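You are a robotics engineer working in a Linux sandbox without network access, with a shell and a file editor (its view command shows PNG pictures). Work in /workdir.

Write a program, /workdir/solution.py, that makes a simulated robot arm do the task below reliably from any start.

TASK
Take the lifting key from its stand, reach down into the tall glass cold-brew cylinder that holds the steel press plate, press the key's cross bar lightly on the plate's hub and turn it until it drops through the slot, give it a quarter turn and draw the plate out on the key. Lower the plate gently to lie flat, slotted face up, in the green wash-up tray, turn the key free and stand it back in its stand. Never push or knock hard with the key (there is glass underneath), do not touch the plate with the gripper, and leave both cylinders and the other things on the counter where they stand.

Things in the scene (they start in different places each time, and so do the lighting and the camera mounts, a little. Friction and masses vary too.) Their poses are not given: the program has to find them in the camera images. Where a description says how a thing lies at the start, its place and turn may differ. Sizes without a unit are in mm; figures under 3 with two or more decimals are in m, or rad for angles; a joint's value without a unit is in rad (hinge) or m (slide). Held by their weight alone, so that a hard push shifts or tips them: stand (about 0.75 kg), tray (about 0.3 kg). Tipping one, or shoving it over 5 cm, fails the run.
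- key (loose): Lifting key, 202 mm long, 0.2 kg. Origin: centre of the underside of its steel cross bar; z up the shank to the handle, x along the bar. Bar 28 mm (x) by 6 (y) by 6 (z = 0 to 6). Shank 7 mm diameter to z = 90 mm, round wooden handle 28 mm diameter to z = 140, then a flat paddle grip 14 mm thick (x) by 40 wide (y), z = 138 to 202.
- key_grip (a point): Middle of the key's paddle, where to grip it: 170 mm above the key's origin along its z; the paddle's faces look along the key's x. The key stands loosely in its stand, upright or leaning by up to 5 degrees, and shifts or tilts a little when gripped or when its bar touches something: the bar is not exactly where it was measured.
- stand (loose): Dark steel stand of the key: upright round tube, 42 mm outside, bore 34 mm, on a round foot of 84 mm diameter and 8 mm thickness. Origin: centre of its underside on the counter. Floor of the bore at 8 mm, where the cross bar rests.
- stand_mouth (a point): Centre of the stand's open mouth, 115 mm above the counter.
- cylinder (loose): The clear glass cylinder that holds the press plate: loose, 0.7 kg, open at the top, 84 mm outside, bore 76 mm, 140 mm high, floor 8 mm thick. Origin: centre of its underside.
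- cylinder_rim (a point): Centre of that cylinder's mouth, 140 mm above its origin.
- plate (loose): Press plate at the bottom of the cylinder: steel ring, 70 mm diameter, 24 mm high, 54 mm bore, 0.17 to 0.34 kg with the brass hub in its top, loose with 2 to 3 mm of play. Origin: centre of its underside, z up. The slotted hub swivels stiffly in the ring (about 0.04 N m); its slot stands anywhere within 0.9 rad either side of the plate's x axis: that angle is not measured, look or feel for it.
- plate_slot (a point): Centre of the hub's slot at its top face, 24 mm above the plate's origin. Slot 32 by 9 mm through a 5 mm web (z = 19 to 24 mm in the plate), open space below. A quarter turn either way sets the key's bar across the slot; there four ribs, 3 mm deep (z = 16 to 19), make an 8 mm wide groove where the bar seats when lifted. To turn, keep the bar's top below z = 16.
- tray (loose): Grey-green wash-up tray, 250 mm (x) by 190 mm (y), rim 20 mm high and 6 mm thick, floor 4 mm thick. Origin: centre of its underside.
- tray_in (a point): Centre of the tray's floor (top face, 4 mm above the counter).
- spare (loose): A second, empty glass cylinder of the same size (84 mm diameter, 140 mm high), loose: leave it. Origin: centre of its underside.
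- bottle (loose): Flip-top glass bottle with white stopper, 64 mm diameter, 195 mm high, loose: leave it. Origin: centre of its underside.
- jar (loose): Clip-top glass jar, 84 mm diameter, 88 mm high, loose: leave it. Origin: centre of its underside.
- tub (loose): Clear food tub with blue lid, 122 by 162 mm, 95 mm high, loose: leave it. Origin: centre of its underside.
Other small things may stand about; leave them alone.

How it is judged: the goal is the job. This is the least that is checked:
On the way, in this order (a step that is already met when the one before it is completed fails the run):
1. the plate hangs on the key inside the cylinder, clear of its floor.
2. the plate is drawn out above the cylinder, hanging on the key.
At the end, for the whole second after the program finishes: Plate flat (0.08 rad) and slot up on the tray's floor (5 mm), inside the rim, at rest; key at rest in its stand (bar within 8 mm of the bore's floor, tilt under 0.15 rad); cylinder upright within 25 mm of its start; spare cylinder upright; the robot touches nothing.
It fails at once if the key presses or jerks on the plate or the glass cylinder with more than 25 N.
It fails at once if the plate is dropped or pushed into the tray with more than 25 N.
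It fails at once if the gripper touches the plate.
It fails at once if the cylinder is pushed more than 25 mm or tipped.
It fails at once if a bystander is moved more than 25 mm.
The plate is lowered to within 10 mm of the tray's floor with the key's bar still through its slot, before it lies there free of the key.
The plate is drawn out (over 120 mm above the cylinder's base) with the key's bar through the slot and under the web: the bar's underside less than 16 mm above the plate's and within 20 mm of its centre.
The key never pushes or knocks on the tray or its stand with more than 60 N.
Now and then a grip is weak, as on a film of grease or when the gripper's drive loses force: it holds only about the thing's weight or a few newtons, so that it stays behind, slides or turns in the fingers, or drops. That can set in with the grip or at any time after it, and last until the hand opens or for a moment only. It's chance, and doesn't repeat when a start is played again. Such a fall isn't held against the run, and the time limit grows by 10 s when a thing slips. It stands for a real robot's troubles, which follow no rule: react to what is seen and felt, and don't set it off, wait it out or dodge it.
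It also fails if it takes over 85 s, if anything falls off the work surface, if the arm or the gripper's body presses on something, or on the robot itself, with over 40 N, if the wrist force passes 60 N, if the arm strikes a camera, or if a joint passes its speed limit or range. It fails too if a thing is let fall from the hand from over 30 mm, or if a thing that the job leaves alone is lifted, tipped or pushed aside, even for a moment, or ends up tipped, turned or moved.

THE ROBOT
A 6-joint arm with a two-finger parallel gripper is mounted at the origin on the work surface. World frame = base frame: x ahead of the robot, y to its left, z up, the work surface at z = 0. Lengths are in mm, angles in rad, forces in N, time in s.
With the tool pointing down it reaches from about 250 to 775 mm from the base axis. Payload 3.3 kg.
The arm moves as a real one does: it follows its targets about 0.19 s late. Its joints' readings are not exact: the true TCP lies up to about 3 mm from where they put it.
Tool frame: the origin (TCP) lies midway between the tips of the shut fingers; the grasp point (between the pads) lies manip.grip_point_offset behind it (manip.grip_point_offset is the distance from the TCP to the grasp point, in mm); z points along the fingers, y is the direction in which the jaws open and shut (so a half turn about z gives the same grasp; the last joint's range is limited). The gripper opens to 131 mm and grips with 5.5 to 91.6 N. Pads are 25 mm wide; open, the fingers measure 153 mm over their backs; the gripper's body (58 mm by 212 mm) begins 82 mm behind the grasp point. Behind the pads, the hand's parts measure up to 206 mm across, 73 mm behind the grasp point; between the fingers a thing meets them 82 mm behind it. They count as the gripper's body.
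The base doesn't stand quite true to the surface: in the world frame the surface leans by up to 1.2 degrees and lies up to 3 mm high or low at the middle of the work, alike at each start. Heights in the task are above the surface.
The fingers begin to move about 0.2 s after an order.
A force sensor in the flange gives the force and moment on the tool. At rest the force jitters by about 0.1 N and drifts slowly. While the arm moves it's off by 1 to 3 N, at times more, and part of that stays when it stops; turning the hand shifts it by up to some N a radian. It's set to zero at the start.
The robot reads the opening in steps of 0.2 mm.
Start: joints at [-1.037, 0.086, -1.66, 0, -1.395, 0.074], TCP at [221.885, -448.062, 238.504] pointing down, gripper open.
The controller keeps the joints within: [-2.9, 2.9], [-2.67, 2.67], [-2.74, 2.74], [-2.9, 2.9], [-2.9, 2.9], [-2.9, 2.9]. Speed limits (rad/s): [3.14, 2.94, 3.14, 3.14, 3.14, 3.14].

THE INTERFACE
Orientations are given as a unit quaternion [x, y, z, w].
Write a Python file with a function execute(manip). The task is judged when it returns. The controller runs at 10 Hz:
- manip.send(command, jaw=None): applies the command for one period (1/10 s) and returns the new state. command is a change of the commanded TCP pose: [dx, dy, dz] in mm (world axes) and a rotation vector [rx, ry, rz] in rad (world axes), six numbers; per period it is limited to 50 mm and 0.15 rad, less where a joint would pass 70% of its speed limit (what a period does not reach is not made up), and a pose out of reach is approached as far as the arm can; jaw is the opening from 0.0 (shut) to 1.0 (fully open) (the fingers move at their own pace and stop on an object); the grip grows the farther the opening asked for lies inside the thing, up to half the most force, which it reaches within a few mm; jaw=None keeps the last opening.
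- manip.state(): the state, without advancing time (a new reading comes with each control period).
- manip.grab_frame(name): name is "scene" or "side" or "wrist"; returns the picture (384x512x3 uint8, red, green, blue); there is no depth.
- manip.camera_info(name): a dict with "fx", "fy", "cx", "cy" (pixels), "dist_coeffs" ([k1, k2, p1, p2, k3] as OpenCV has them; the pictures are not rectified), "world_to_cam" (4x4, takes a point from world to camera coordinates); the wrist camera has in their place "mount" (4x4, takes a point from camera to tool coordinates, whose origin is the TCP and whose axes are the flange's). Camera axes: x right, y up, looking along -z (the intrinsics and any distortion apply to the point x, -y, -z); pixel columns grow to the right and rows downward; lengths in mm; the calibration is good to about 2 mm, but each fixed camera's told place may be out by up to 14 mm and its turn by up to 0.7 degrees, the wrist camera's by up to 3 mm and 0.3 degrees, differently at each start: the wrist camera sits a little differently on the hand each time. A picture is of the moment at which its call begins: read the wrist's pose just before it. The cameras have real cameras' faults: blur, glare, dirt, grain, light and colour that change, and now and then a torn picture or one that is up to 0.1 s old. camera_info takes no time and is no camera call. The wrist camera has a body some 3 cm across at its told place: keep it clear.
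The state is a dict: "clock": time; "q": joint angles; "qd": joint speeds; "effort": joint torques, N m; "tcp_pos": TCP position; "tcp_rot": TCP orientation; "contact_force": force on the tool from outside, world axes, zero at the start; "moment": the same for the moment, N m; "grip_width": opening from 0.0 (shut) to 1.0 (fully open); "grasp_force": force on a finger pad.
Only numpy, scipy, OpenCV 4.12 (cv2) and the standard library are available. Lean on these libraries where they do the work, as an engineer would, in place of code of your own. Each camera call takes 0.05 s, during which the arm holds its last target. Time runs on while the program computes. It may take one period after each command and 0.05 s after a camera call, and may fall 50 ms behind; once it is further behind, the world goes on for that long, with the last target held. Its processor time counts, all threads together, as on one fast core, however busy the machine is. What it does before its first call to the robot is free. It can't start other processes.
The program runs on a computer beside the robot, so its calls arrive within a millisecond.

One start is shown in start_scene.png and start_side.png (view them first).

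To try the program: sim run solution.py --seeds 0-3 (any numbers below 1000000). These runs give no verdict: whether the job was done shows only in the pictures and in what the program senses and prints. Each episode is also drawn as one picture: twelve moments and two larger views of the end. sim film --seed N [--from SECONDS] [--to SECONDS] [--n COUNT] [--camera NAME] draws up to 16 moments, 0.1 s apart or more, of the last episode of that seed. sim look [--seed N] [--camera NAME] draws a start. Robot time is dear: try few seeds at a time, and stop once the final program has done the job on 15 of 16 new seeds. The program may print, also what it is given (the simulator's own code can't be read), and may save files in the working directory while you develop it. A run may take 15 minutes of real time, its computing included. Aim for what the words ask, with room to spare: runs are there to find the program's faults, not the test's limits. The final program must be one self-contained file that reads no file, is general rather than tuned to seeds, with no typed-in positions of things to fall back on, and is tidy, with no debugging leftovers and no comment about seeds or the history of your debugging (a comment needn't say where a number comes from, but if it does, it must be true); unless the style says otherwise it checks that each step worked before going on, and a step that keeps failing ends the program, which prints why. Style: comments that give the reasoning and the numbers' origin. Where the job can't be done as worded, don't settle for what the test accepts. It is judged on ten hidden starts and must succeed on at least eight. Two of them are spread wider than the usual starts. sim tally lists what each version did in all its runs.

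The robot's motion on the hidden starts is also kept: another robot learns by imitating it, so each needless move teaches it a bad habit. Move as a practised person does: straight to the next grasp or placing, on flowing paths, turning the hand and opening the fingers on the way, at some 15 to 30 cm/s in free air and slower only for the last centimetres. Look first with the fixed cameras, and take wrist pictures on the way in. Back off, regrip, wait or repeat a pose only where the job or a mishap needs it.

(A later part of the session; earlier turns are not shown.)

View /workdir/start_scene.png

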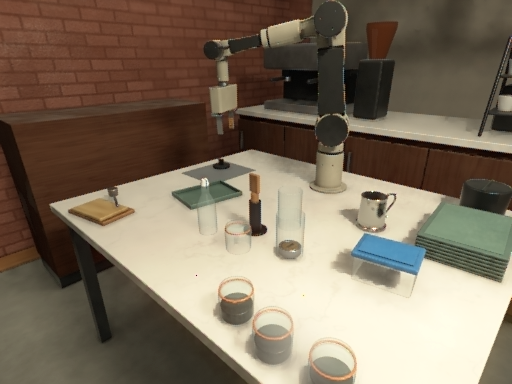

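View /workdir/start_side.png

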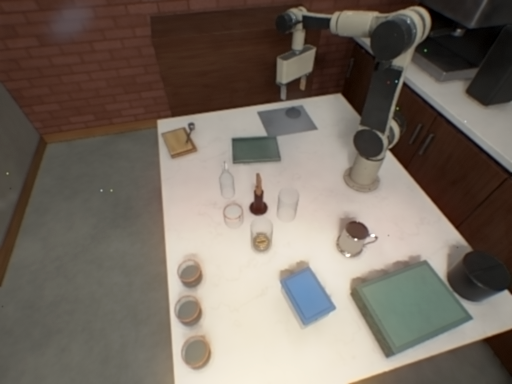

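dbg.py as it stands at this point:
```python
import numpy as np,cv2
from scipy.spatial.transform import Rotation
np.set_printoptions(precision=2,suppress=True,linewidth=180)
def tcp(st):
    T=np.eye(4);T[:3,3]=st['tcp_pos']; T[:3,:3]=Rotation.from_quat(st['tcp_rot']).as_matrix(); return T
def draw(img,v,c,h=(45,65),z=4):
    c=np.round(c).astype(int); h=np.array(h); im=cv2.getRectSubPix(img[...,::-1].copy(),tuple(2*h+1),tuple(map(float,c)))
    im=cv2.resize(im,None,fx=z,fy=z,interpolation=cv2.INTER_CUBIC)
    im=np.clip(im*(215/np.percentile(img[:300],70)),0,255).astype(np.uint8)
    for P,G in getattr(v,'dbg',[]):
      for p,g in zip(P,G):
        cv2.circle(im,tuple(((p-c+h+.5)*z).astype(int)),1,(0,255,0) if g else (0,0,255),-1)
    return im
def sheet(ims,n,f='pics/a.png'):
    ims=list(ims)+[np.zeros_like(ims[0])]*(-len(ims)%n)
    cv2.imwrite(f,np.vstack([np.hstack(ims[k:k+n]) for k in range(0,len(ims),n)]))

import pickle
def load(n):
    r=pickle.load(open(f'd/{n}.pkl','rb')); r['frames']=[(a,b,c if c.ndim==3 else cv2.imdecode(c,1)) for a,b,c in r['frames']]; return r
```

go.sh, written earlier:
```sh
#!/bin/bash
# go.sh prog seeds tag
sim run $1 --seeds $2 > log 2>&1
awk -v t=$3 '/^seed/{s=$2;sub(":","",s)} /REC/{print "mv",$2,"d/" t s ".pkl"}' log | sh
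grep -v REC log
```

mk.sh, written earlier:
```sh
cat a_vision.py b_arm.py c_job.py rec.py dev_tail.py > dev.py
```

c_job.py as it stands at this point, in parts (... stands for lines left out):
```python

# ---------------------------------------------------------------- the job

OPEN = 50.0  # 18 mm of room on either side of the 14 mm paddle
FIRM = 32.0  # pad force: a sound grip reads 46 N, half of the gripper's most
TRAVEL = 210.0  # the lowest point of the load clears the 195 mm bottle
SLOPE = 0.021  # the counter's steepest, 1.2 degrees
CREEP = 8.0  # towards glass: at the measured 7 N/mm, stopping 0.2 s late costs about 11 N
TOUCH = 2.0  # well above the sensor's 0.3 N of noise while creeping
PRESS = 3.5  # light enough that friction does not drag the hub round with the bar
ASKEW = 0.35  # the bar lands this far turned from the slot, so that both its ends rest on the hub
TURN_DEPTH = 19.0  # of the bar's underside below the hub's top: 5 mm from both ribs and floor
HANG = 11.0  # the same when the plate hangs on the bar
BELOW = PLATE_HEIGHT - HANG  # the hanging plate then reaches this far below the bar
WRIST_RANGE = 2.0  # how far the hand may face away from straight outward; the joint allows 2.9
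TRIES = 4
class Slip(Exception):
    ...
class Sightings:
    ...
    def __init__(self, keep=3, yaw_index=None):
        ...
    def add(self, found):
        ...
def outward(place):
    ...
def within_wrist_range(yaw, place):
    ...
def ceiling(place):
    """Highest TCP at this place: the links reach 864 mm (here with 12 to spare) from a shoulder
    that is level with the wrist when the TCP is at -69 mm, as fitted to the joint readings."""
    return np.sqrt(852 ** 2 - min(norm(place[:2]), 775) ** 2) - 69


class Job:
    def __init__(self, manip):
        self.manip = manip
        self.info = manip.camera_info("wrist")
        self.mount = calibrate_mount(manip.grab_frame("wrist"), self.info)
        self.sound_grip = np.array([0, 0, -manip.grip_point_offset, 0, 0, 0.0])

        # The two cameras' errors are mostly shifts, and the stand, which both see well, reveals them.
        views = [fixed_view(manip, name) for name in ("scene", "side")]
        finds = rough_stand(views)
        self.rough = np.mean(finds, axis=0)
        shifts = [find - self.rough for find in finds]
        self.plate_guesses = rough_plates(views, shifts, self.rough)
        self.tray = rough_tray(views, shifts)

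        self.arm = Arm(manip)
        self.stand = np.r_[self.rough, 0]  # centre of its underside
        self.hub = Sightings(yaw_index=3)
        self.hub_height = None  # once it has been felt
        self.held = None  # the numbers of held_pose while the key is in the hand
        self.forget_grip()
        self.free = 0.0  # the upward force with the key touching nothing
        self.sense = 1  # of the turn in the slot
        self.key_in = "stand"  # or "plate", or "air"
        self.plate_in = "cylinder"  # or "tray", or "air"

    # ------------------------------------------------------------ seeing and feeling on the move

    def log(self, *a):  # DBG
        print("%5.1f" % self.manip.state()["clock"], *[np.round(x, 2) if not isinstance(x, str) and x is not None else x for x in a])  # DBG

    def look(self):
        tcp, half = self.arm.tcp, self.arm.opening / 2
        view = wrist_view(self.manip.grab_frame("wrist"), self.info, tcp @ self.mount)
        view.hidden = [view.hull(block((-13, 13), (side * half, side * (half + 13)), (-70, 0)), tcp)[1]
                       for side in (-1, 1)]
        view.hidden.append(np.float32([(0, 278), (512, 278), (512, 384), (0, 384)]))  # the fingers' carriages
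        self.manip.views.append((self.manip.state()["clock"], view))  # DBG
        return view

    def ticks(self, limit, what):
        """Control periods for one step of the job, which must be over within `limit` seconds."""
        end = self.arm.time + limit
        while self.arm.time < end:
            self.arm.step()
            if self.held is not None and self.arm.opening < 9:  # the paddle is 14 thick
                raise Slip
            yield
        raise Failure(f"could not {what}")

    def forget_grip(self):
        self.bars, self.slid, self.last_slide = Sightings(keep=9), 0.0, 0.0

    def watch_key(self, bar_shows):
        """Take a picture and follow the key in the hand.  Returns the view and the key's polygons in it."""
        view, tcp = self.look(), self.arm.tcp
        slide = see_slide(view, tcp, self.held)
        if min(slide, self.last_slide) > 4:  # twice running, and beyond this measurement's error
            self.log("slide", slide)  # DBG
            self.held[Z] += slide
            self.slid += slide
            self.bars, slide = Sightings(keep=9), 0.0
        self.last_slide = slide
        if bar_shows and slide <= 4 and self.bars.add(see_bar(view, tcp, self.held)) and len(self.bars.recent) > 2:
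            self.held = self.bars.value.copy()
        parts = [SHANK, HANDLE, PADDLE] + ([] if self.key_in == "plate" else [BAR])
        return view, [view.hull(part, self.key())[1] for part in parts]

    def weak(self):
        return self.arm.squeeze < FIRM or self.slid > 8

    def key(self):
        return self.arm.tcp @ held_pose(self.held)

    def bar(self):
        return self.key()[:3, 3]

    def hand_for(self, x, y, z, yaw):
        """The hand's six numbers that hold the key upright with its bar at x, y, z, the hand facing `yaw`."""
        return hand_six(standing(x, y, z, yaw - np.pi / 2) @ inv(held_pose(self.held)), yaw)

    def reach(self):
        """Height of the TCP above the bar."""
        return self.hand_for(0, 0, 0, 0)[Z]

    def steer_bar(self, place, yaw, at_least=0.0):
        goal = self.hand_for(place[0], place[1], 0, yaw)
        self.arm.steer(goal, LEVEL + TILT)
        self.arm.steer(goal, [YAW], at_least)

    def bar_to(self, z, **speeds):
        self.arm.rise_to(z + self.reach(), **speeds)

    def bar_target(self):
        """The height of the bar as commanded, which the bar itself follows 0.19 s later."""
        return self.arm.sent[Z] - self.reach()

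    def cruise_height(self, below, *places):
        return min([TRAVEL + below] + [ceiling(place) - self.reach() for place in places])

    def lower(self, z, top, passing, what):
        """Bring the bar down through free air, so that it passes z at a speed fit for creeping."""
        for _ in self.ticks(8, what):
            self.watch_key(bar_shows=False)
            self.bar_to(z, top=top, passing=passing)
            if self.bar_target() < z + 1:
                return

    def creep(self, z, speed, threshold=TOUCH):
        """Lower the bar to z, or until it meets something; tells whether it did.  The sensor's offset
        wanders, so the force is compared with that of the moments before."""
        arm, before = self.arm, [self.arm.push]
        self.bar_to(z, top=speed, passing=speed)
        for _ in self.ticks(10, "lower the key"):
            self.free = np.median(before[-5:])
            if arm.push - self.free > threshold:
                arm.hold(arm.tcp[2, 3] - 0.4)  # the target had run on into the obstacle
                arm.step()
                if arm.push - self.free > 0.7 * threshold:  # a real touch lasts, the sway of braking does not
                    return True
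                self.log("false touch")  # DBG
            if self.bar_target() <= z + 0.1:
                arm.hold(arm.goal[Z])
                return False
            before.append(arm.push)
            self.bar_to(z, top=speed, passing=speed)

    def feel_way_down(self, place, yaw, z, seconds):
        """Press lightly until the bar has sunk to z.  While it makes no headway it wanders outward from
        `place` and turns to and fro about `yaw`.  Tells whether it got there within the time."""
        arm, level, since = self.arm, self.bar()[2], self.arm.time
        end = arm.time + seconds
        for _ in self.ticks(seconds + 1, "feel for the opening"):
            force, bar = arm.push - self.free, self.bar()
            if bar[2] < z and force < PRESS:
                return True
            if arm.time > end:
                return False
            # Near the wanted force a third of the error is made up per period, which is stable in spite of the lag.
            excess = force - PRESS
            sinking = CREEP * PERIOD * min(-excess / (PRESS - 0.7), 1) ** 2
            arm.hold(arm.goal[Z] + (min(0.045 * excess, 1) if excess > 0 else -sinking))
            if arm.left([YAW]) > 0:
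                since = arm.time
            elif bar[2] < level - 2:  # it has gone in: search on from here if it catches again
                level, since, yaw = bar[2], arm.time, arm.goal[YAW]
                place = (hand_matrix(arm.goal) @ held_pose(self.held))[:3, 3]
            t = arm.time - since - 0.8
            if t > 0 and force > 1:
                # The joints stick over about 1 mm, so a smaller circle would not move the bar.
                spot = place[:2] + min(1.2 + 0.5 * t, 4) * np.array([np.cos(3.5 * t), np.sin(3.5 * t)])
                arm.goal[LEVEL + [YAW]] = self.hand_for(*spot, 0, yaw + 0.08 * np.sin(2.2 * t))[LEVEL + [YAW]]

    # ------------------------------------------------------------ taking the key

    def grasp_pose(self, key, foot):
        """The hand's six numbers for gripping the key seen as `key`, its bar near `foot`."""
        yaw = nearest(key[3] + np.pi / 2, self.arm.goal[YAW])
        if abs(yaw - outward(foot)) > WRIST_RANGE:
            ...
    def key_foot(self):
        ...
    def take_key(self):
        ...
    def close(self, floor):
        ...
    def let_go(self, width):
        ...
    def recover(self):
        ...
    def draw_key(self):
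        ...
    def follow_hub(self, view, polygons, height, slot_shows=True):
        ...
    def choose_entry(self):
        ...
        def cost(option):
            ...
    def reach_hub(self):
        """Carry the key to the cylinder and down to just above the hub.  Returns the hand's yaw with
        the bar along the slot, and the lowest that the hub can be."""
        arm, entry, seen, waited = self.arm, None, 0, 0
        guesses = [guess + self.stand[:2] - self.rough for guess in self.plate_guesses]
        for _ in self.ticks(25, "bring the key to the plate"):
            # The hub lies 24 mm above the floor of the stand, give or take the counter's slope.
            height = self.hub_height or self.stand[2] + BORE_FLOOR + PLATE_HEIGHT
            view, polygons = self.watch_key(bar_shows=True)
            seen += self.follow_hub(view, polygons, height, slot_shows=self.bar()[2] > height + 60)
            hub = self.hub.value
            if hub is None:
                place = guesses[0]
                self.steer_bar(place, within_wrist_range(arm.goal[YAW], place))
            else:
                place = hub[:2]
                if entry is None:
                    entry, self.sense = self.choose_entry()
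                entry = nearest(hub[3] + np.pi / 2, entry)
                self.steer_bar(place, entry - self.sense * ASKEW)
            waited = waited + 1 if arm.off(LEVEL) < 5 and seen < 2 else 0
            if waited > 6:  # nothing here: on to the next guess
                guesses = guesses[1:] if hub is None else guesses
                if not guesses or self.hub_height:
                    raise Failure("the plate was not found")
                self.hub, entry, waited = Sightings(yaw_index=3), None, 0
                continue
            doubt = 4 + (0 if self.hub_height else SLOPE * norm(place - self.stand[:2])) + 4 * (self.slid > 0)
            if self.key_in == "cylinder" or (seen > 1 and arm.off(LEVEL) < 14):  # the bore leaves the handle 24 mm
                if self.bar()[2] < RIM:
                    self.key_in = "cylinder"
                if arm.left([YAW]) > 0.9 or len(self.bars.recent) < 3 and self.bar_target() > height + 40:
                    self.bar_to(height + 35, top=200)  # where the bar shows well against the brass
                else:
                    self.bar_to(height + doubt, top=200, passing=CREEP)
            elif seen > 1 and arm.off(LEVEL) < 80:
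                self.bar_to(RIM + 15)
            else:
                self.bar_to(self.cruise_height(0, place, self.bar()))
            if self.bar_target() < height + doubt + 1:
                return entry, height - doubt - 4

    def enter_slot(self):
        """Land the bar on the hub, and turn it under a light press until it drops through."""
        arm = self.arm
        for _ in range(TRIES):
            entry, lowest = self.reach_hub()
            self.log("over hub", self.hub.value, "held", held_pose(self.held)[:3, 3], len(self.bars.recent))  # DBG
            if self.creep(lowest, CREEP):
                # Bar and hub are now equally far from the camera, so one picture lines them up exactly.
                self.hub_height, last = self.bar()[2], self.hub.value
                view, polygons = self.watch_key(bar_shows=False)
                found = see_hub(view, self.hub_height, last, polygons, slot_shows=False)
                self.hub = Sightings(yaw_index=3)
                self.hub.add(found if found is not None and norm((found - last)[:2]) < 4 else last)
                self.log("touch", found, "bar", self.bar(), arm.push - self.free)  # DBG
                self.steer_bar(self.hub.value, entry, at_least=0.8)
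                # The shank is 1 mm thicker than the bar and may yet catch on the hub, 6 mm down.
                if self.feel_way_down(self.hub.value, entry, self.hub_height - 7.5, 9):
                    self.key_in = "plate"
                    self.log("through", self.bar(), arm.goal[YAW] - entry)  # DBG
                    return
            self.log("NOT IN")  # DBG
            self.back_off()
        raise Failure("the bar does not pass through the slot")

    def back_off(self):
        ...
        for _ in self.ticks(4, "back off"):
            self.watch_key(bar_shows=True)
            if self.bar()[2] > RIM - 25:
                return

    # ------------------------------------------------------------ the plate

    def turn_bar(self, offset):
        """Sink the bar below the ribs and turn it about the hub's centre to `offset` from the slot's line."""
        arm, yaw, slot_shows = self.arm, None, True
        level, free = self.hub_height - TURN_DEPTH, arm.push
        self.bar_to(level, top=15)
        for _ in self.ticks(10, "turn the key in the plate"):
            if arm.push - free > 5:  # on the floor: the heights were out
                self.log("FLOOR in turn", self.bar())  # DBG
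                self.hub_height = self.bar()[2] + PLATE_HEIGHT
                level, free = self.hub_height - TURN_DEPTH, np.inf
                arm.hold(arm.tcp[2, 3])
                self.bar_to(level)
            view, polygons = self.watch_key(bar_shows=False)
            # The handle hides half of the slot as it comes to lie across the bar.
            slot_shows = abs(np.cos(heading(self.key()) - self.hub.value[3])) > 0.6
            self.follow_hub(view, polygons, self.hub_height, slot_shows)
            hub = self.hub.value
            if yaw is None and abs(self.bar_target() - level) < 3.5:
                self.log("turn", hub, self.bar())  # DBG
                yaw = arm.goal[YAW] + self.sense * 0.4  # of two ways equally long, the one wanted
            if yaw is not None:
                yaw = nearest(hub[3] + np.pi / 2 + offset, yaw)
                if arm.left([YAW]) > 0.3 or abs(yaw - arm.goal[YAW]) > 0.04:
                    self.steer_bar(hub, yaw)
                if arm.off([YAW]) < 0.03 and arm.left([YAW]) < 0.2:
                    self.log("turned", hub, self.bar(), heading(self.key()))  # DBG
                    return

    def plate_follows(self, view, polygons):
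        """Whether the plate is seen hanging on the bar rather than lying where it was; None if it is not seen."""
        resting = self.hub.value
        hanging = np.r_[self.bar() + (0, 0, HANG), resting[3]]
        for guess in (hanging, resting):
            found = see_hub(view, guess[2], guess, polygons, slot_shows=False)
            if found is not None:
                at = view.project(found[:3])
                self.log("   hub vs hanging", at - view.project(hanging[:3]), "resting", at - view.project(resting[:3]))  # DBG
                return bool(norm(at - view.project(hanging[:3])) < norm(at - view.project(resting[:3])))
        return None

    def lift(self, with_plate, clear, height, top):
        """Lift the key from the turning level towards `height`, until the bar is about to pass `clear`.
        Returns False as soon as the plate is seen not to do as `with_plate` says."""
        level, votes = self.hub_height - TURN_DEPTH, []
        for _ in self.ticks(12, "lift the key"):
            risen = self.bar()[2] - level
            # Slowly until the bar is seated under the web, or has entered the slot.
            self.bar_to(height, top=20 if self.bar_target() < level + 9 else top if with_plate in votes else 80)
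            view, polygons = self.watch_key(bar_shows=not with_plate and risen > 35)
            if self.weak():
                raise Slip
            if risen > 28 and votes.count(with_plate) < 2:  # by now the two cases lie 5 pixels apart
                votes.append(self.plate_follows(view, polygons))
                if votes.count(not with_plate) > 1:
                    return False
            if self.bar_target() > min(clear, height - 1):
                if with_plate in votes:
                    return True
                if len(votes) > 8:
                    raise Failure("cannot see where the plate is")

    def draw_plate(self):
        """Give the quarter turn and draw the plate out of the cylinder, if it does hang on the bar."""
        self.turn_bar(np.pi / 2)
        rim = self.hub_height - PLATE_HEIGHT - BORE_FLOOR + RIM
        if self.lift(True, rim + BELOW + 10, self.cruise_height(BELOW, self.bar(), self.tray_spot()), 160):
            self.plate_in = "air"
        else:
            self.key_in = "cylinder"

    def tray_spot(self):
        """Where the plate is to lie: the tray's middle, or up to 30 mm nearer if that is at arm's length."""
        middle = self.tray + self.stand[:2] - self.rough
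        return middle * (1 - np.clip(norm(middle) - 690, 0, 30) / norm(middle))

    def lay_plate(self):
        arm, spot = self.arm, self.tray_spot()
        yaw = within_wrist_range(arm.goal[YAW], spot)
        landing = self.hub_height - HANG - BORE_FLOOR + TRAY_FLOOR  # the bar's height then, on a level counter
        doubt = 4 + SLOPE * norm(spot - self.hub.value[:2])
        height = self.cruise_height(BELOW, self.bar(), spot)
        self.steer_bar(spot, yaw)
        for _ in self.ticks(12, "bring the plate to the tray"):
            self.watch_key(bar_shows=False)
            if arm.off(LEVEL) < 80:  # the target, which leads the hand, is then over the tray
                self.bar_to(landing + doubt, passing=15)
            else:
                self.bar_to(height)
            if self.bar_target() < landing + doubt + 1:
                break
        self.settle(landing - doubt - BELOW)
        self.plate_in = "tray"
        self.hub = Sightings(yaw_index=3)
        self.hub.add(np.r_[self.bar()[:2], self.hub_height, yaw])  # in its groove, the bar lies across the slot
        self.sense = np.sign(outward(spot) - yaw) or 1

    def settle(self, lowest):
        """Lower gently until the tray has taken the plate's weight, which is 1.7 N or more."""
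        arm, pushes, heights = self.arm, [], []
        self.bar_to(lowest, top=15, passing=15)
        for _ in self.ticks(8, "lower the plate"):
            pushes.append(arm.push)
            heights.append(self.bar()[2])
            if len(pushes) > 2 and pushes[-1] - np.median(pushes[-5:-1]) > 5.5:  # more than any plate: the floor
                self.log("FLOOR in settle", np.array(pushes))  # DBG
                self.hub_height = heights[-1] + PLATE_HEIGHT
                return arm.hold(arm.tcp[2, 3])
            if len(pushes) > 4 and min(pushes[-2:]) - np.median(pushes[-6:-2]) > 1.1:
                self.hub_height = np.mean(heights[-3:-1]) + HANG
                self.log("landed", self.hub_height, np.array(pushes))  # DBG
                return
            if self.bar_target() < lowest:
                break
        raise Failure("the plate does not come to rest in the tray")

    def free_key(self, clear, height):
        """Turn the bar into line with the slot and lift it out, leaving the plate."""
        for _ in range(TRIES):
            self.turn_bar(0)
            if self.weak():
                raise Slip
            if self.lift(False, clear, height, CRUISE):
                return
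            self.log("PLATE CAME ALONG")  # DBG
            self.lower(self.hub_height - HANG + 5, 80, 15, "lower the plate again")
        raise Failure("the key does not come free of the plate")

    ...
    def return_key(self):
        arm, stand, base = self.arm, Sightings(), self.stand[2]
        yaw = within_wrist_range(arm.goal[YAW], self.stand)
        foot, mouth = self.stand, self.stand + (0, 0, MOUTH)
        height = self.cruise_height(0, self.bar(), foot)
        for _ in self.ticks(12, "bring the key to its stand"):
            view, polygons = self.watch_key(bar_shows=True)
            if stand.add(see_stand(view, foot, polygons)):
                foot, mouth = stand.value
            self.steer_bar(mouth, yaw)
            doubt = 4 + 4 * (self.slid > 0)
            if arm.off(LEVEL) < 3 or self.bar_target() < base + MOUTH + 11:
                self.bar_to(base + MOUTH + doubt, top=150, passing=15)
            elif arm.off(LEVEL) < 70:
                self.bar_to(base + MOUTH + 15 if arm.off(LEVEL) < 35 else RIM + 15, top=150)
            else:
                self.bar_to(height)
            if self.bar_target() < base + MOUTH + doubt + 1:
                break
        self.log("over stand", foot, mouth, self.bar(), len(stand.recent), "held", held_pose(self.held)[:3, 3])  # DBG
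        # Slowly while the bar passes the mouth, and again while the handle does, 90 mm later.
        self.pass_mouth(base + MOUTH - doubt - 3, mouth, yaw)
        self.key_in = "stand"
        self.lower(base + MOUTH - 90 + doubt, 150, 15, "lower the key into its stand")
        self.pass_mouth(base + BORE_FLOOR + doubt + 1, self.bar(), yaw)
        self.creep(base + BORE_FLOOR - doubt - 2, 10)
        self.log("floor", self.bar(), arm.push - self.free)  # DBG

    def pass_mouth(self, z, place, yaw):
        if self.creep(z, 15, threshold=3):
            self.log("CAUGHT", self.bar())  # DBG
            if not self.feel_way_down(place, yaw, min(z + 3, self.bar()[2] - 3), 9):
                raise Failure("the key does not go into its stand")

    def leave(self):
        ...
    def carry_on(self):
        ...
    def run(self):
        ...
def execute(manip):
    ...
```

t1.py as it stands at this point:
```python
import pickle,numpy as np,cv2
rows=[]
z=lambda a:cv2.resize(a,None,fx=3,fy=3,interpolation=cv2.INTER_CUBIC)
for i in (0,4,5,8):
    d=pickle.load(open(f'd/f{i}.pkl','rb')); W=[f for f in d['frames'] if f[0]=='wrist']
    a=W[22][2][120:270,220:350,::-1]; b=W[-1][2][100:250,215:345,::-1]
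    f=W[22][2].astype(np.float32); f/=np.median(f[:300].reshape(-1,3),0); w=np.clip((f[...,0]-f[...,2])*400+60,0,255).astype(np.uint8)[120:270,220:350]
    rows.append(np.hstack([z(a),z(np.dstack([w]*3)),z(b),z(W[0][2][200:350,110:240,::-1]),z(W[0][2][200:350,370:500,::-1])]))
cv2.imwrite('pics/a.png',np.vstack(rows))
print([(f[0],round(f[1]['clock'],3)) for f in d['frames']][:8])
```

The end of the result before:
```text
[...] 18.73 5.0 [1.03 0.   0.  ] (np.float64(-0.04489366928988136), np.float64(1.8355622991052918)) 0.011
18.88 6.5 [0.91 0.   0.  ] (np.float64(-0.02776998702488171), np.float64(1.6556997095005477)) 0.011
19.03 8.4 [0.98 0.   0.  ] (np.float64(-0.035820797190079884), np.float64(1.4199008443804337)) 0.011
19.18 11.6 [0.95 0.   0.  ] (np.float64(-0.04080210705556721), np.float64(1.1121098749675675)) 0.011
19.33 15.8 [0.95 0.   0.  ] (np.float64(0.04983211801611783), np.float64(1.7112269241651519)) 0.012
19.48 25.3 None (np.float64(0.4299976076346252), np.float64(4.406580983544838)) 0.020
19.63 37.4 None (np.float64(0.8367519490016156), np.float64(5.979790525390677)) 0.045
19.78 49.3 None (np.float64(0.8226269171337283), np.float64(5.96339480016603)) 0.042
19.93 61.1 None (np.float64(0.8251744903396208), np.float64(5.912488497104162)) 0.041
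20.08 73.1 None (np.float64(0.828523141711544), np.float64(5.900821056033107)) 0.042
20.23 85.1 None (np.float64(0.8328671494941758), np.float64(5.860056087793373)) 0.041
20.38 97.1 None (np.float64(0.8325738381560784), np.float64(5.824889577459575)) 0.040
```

```bash
cd /workdir; python3 - <<'E'
s=open('c_job.py').read()
def between(a,b,new):
    global s
    i=s.index(a); j=s.index(b,i); s=s[:i]+new+s[j:]
def rep(a,b):
    global s
    assert a in s,a
    s=s.replace(a,b)
between('CREEP = 8.0','HANG =','''CREEP = 8.0  # towards glass: a touch at this speed was measured to peak at 7 to 10 N
FEATHER = 3.0  # onto the hub: from about 4 N on, friction under the turning bar swings the key in the pads
PRESS = 2.0  # while feeling for an opening; the sensor's noise is 0.3 N when creeping
ASKEW = 0.3  # the bar lands this far turned from the slot, so that both its ends rest on the hub
TURN_DEPTH = 17.5  # of the bar's underside below the hub's top: clear of the ribs from 14, on the floor at 24
''')
between('    def creep(','    # ------------------------------------------------------------ taking','''    def creep(self, z, speed, feather_below=-np.inf):
        """Lower the bar to z, or until it meets something; tells whether it did.  The sensor's offset
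        wanders, so the force is compared with that of the moments before."""
        arm, before = self.arm, [self.arm.push]
        self.bar_to(z, top=speed, passing=speed)
        for _ in self.ticks(10, "lower the key"):
            pace, threshold = (FEATHER, 1.1) if self.bar_target() < feather_below else (speed, 2.0)
            self.free = np.median(before[-5:])
            if arm.push - self.free > threshold:
                arm.hold(arm.tcp[2, 3])  # the target had run on into the obstacle
                arm.step()
                if arm.push - self.free > 0.8 * threshold:  # a real touch lasts, noise and the sway of braking do not
                    return True
                self.log("false touch")  # DBG
            if self.bar_target() <= z + 0.1:
                arm.hold(arm.goal[Z])
                return False
            before.append(arm.push)
            self.bar_to(z, top=pace, passing=pace)

    def feel_way_down(self, place, yaw, z, seconds):
        """Press lightly until the bar has sunk to z.  While it makes no headway it wanders outward from
        `place` and turns to and fro about `yaw`.  Tells whether it got there within the time."""
        arm, level, since = self.arm, self.bar()[2], self.arm.time
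        end = arm.time + seconds
        for _ in self.ticks(seconds + 1, "feel for the opening"):
            force, bar = arm.push - self.free, self.bar()
            if bar[2] < z and force < PRESS:
                return True
            if arm.time > end:
                return False
            # The joints stick for a second after any reversal and then jump.  So the target leads the hand
            # by a little at most, which gives 6 mm/s when free, and draws back only from a hard push.
            lead = np.clip(1.1 * (PRESS - force), 0, 0.4 if arm.left([YAW]) > 0.2 else 1.6) if force < 9 else -0.7
            arm.hold(arm.tcp[2, 3] - lead)
            if arm.left([YAW]) > 0:
                since = arm.time
            elif bar[2] < level - 1:  # it is going in: search on from here if it catches again
                level, since, yaw = bar[2], arm.time, arm.goal[YAW]
                place = (hand_matrix(arm.goal) @ held_pose(self.held))[:3, 3]
            t = arm.time - since - 0.8
            if t > 0 and force > 1:
                self.log("wander", force, bar) if t < 0.15 else 0  # DBG
                # A circle of under 1 mm would be lost in the joints' sticking.
                spot = place[:2] + min(1.2 + 0.5 * t, 4) * np.array([np.cos(3.5 * t), np.sin(3.5 * t)])
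                arm.goal[LEVEL + [YAW]] = self.hand_for(*spot, 0, yaw + 0.08 * np.sin(2.2 * t))[LEVEL + [YAW]]

''')
rep("slot_shows=self.bar()[2] > height + 60","slot_shows=self.bar()[2] > height + 20")
rep("if self.creep(lowest, CREEP):","if self.creep(lowest, CREEP, feather_below=self.hub.value[2] + 2.5):")
rep("self.hub.add(found if found is not None and norm((found - last)[:2]) < 4 else last)","self.hub.add(found if found is not None and norm((found - last)[:2]) < 4 else last)")
rep("at_least=0.8","at_least=0.7")
rep("if self.creep(z, 15, threshold=3):","if self.creep(z, 12):")
rep("passing=15)\n            elif arm.off(LEVEL) < 70","passing=12)\n            elif arm.off(LEVEL) < 70")
rep('150, 15, "lower the key into','150, 12, "lower the key into')
rep("doubt - 2, 10)","doubt - 2, CREEP)")
between('    def turn_bar(','    def tray_spot','''    def turn_bar(self, offset):
        """Sink the bar below the ribs and turn it about the hub's centre to `offset` from the slot's line."""
        arm, yaw, slots, free = self.arm, None, [self.hub.value[3]], self.arm.push
        for _ in self.ticks(10, "turn the key in the plate"):
            if arm.push - free > 5:  # on the floor: the heights were out
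                self.log("FLOOR in turn", self.bar())  # DBG
                self.hub_height, free = self.bar()[2] + PLATE_HEIGHT, np.inf
                arm.hold(arm.tcp[2, 3])
            self.bar_to(self.hub_height - TURN_DEPTH, top=15)
            view, polygons = self.watch_key(bar_shows=False)
            across = abs(np.sin(heading(self.key()) - slots[-1]))
            # The handle hides half of the slot as that comes to lie across the bar; the bar then shows through it.
            if self.follow_hub(view, polygons, self.hub_height) and across < 0.85:
                slots.append(self.hub.recent[-1][3])
            if across > 0.9 and offset:
                self.follow_bar_in_slot(view)
            if yaw is None and self.bar_target() < self.hub_height - 15:
                self.log("turn", self.hub.value, self.bar())  # DBG
                yaw = arm.goal[YAW] + self.sense * 0.4  # of two ways equally long, the one wanted
            if yaw is not None:
                slot = np.median(slots[-12:])
                yaw = nearest(slot + np.pi / 2 + offset, yaw)
                self.arm.steer(self.hand_for(*self.hub.value[:2], 0, yaw), LEVEL + TILT) if offset == 0 else self.steer_seat(yaw)
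                if arm.left([YAW]) > 0.3 or abs(yaw - arm.goal[YAW]) > 0.015:
                    arm.steer(self.hand_for(0, 0, 0, yaw), [YAW])
                if arm.off([YAW]) < 0.04 and arm.left([YAW]) < 0.2:
                    self.log("turned", self.hub.value, slot, self.bar(), heading(self.key()))  # DBG
                    return

    def follow_bar_in_slot(self, view):
        found = see_bar_through_slot(view, self.arm.tcp, self.held)
        if found is not None:
            self.held += 0.5 * (found - self.held)

    def steer_seat(self, yaw):
        """Aim the bar at the groove; returns how far it still is from there, along the slot."""
        along = np.array([np.cos(yaw), np.sin(yaw)])
        place = self.hub.value[:2] + self.nudge * along
        self.arm.steer(self.hand_for(*place, 0, yaw), LEVEL + TILT)
        return (self.bar()[:2] - place) @ along

    def seat_bar(self):
        """Rise to just under the ribs, and go no farther until the bar is under the groove: that is only 2 mm wider."""
        arm, end, good = self.arm, self.arm.time + 2.5, 0
        for _ in self.ticks(4, "seat the bar"):
            self.bar_to(self.hub_height - 15.5, top=CREEP)
            view, polygons = self.watch_key(bar_shows=False)
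            self.follow_hub(view, polygons, self.hub_height)
            self.follow_bar_in_slot(view)
            error = self.steer_seat(arm.goal[YAW])
            self.log("   seat", error, self.bar()[2] - self.hub_height + 24, held_pose(self.held)[0, 3])  # DBG
            good = good + 1 if abs(error) < 0.45 else 0
            if good > 1 and self.bar()[2] > self.hub_height - 18 or arm.time > end:
                return

    def plate_state(self, view, polygons):
        """How the plate is seen: "lies" where it was, "hangs" level, is "tilted" (the sign is kept), or None."""
        resting = self.hub.value
        if self.bar()[2] > self.hub_height + 7:  # lying and hanging are then over 4 pixels apart
            found = see_hub(view, resting[2], resting, polygons, slot_shows=False)
            if found is not None and norm(found[:2] - resting[:2]) < 2.2:
                return "lies"
        found = see_hanging(view, self.key(), polygons)
        self.log("   hanging", found, self.bar()[2] - self.hub_height + 24)  # DBG
        if found is None:
            return None
        self.tilt, distance = found
        return "tilted" if abs(self.tilt) > 0.25 else "hangs" if distance < 2.4 else None

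    def lift(self, wanted, clear, height, top):
        """Lift the key out of the plate, or with it, towards `height`, until the bar is about to pass `clear`.
        Returns the plate's state, at once if that is not the one wanted."""
        seen = []
        for _ in self.ticks(12, "lift the key"):
            sure = seen.count(wanted) > 1
            # Slowly until the bar is seated under the web, or has entered the slot.
            self.bar_to(height, top=15 if self.bar_target() < self.hub_height - 11 else top if wanted in seen else 60)
            view, polygons = self.watch_key(bar_shows=wanted == "lies" and sure)
            if self.weak():
                raise Slip
            if not sure and self.bar()[2] > self.hub_height + (7 if wanted == "lies" else -2):
                seen.append(self.plate_state(view, polygons))
                if seen[-1] != wanted and seen.count(seen[-1]) > (4 if seen[-1] is None else 1):
                    return seen[-1]
            if sure and self.bar_target() > min(clear, height - 1):
                return wanted

    def draw_plate(self):
        """Give the quarter turn and draw the plate out of the cylinder, if it does hang on the bar."""
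        rim = self.hub_height - PLATE_HEIGHT - BORE_FLOOR + RIM
        for _ in range(TRIES):
            self.turn_bar(np.pi / 2)
            self.seat_bar()
            state = self.lift("hangs", rim + BELOW + 10, self.cruise_height(BELOW, self.bar(), self.tray_spot()), 160)
            self.log("draw", str(state))  # DBG
            if state == "hangs":
                self.plate_in = "air"
                return
            if state == "lies":  # the bar came back out through the slot
                self.key_in = "cylinder"
                return
            if state == "tilted":  # the bar is on the rib of the side that is up
                self.nudge -= 0.9 * np.sign(self.tilt)
            self.lower(self.hub_height - HANG, 40, 15, "lower the plate again")
        raise Failure("the plate does not hang level on the key")

''')
rep('if self.lift(False, clear, height, CRUISE):','if self.lift("lies", clear, height, CRUISE) == "lies":')
rep('self.lower(self.hub_height - HANG + 5, 80, 15,','self.lower(self.hub_height - HANG, 60, 15,')
rep('''        self.key_in = "stand"  # or''','''        self.tilt = 0.0  # of the hanging plate, as last seen
        self.nudge = 0.0  # of the bar along the slot, learnt from a plate that hung tilted
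        self.key_in = "stand"  # or''')
open('c_job.py','w').write(s)
E
sh mk.sh; ./go.sh dev.py 4,5,8,2 h
```

```text
seed 4: ran (36.17 s, 0.32 s of it while the program computed)
  peaks (forces smoothed over 0.04 s; joint_speed as a share of its limit): {'wrist_N': 8.88, 'joint_speed': 0.33}
  printed:
      5.1 stand [668.61  92.26   1.2 ] key [668.66  92.93   9.11   0.46  -0.01   0.01] hub [504.76  75.23  33.07   2.03]
      5.6 grip 13.76 45.73
      8.7 over hub [502.35  73.02  33.2    2.06] held [  0.06   0.02 158.83] 9
     10.5 touch [502.62  72.8   33.01   2.06] bar [502.74  72.89  33.01] 3.74
     12.6 through [502.76  72.92  25.47] 0.0
     13.2 turn [502.62  72.55  33.01   2.06] [502.84  72.93  20.74]
     15.4 turned [503.12  71.5   33.01   2.04] 2.07 [502.38  72.19  15.03] 0.48
     15.6    seat 0.93 6.01 0.63
     15.7    seat 0.88 6.02 0.63
     15.9    seat 0.38 6.08 0.63
     16.0    seat 0.12 6.11 0.63
     17.1    hanging [-0.04  0.46] 30.17
     17.2    hanging [0.06 0.6 ] 39.07
     18.0 draw hangs
     22.1 landed 34.83 [-4.96 -4.4  -3.97 -4.04 -3.95 -4.38 -1.49 -1.57]
     22.2 turn [ 526.37 -428.41   34.83    1.31] [ 526.28 -428.3    20.24]
     24.5 turned [ 526.43 -426.63   34.83    1.32] 1.32 [ 526.22 -427.9    15.4 ] -1.81
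     29.3 over stand [667.02  91.14   1.2 ] [667.4   91.89 116.2 ] [667.02  91.1  130.05] 3 held [  0.11  -0.18 158.83]
     33.4 floor [668.14  91.57   9.16] 11.05
     34.7 left [669.25  93.06   9.35   1.35  -0.01   0.01]
seed 5: ran (33.02 s, 0.32 s of it while the program computed)
  peaks (forces smoothed over 0.04 s; joint_speed as a share of its limit): {'wrist_N': 9.75, 'joint_speed': 0.46}
  printed:
      4.4 stand [456.81 223.35   0.09] key [457.5  226.26   8.49   2.65  -0.01   0.  ] hub [424.35  96.3   30.65   3.11]
      4.9 grip 13.76 45.73
      8.1 over hub [424.78  93.17  32.09   3.09] held [ -4.99  -0.22 158.78] 9
      9.3 touch [424.32  93.33  33.63   3.09] bar [425.06  93.22  33.63] 2.5
     10.5 through [424.15  93.19  26.01] 0.0
     11.1 turn [423.93  93.67  33.63   3.08] [425.21  93.52  22.8 ]
     13.4 turned [423.55  95.15  33.63   3.06] 3.08 [423.    94.18  13.89] -1.61
     13.5    seat -0.51 4.27 -4.58
     13.7    seat -0.62 4.28 -4.55
     13.8    seat -0.93 5.65 -4.54
     14.0    seat 0.23 7.67 -4.47
     14.1    seat 0.42 8.22 -4.4
     15.0    hanging [0.11 0.59] 27.88
     15.2    hanging [0.12 0.47] 36.83
     15.9 draw hangs
     19.2 landed 33.11 [-4.43 -4.22 -4.25 -3.88 -3.75 -1.69 -1.58]
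     19.3 turn [ 454.87 -206.66   33.11   -0.07] [ 454.82 -206.91   18.28]
     21.6 turned [ 456.38 -206.4    33.11   -0.07] -0.07 [ 454.7  -207.02   12.77] 3.08
     26.1 over stand [457.49 224.27   0.09] [457.44 224.09 115.09] [458.3  223.63 130.5 ] 3 held [ -4.95  -0.57 158.78]
     30.2 floor [457.97 223.99   8.09] 11.9
     31.5 left [457.53 219.24   8.08   0.02  -0.02  -0.03]
seed 8: ran (35.49 s, 0.39 s of it while the program computed)
  peaks (forces smoothed over 0.04 s; joint_speed as a share of its limit): {'wrist_N': 9.63, 'joint_speed': 0.34}
  printed:
      4.7 stand [525.51 290.01   0.19] key [525.97 294.25   8.4    2.55  -0.01   0.01] hub [445.05 171.92  32.     1.76]
      5.2 grip 13.76 45.78
      8.4 over hub [443.36 172.32  32.19   1.77] held [ -4.5   -0.38 158.81] 9
      9.6 touch [442.97 172.84  33.55   1.77] bar [443.8  172.41  33.55] 3.88
     11.9 through [443.22 172.59  25.94] 0.0
     12.5 turn [443.58 172.52  33.55   1.75] [443.18 172.58  21.16]
     14.8 turned [444.5  171.68  33.55   1.75] 1.76 [443.79 170.97  13.42] -2.93
     14.9    seat -0.13 5.2 -3.45
     15.1    seat 0.15 6.01 -3.41
     16.0    hanging [-0.    1.45] 27.56
     16.1    hanging [0.05 1.11] 36.71
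     16.9 draw hangs
     21.0 landed 35.04 [-4.26 -4.18 -4.4  -4.39 -4.38 -4.71 -1.22 -1.47]
     21.1 turn [ 396.5  -316.93   35.04   -1.39] [ 396.12 -317.61   20.36]
     23.4 turned [ 394.74 -316.11   35.04   -1.38] -1.38 [ 394.  -317.3   13.8] -1.41
     28.5 over stand [525.5  290.75   0.19] [525.86 291.8  115.19] [526.42 290.95 128.38] 3 held [ -3.76  -0.92 158.82]
     32.6 floor [526.67 291.84   8.18] 11.4
     33.9 left [528.25 293.2    7.9    1.81   0.01   0.04]
seed 2: ran (34.43 s, 0.28 s of it while the program computed)
  peaks (forces smoothed over 0.04 s; joint_speed as a share of its limit): {'wrist_N': 7.77, 'joint_speed': 0.34}
  printed:
      4.1 stand [423.57 -93.04   0.92] key [422.22 -90.84   9.02   2.79  -0.01  -0.01] hub [513.05 104.72  31.41   0.44]
      4.6 grip 13.76 45.76
      7.9 over hub [513.37 104.13  32.92   0.39] held [ -3.76  -0.83 158.81] 8
     10.6 touch [513.69 104.03  30.46   0.39] bar [513.51 104.17  30.46] 2.79
     12.1 through [513.94 103.76  22.69] 0.0
     12.7 turn [513.79 103.8   30.46   0.43] [514.   104.    18.37]
     14.9 turned [512.52 103.97  30.46   0.42] 0.43 [511.96 102.38   9.76] -1.14
     15.1    seat -0.17 4.95 -3.45
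     15.2    seat 0.54 6.03 -3.47
     15.4    seat 0.88 6.64 -3.47
     15.5    seat 0.19 7.08 -3.47
     15.7    seat -0.68 7.22 -3.48
     15.8    seat -0.77 7.41 -3.48
     16.0    seat -0.14 7.98 -3.48
     16.1    seat 0.07 8.31 -3.43
     17.0    hanging [-0.05  0.58] 27.8
     17.2    hanging [-0.01  1.58] 36.83
     17.9 draw hangs
     21.5 landed 31.5 [-4.63 -4.3  -4.26 -4.12 -4.33 -1.89 -1.57]
     21.6 turn [ 534.55 -267.69   31.5     0.42] [ 534.18 -268.33   16.89]
     23.9 turned [ 535.23 -266.74   31.5     0.43] 0.43 [ 533.97 -267.71   11.17] -2.7
     27.6 over stand [423.3  -91.18   0.92] [423.   -90.63 115.92] [423.69 -91.24 129.27] 3 held [ -4.22  -0.8  158.8 ]
     31.6 floor [423.65 -91.21   8.85] 9.39
     33.0 left [423.22 -92.03   8.55   0.46  -0.01  -0.  ]
seed 2 drawn, picture: /workdir/pics/film_34_2.png
seed 4 drawn, picture: /workdir/pics/film_34_4.png
seed 5 drawn, picture: /workdir/pics/film_34_5.png
seed 8 drawn, picture: /workdir/pics/film_34_8.png
4 run
```

```bash
cd /workdir; cat > pl.py <<'E'
from dbg import *
import sys
rows=[]
for n in sys.argv[1:]:
    r=load(n); S=r['states']; t=np.array([s['clock'] for s in S]); P=np.array([s['tcp_pos'] for s in S])
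    im=np.full((420,1800,3),255,np.uint8); k=1780/max(t[-1],35)
    V=np.diff(P,axis=0)/np.diff(t)[:,None]
    def line(x,y,c): cv2.polylines(im,[np.int32(np.c_[x*k,410-y])],False,c,1,cv2.LINE_AA)
    for s in range(int(t[-1])+1): cv2.line(im,(int(s*k),0),(int(s*k),420),(230,230,230)); cv2.putText(im,str(s),(int(s*k),12),0,.4,(0,0,0))
    for y in (0,100,200,300): cv2.line(im,(0,410-y),(1800,410-y),(220,220,220))
    line(t,P[:,2],(0,0,0)); line(t[1:],np.hypot(V[:,0],V[:,1]),(255,0,0)); line(t[1:],np.linalg.norm(V,axis=1),(0,0,255))
    line(t,np.array([s['q'][5] for s in S])*50+200,(0,160,0)); line(t,np.array([s['contact_force'][2] for s in S])*5+50,(200,0,200)); line(t,np.array([s['grip_width'] for s in S])*131,(0,160,220))
    rows.append(im)
cv2.imwrite('pics/a.png',np.vstack(rows))
E
python3 pl.py h4 h5 h8 h2
```

View /workdir/pics/a.png

View /workdir/pics/film_34_8.png

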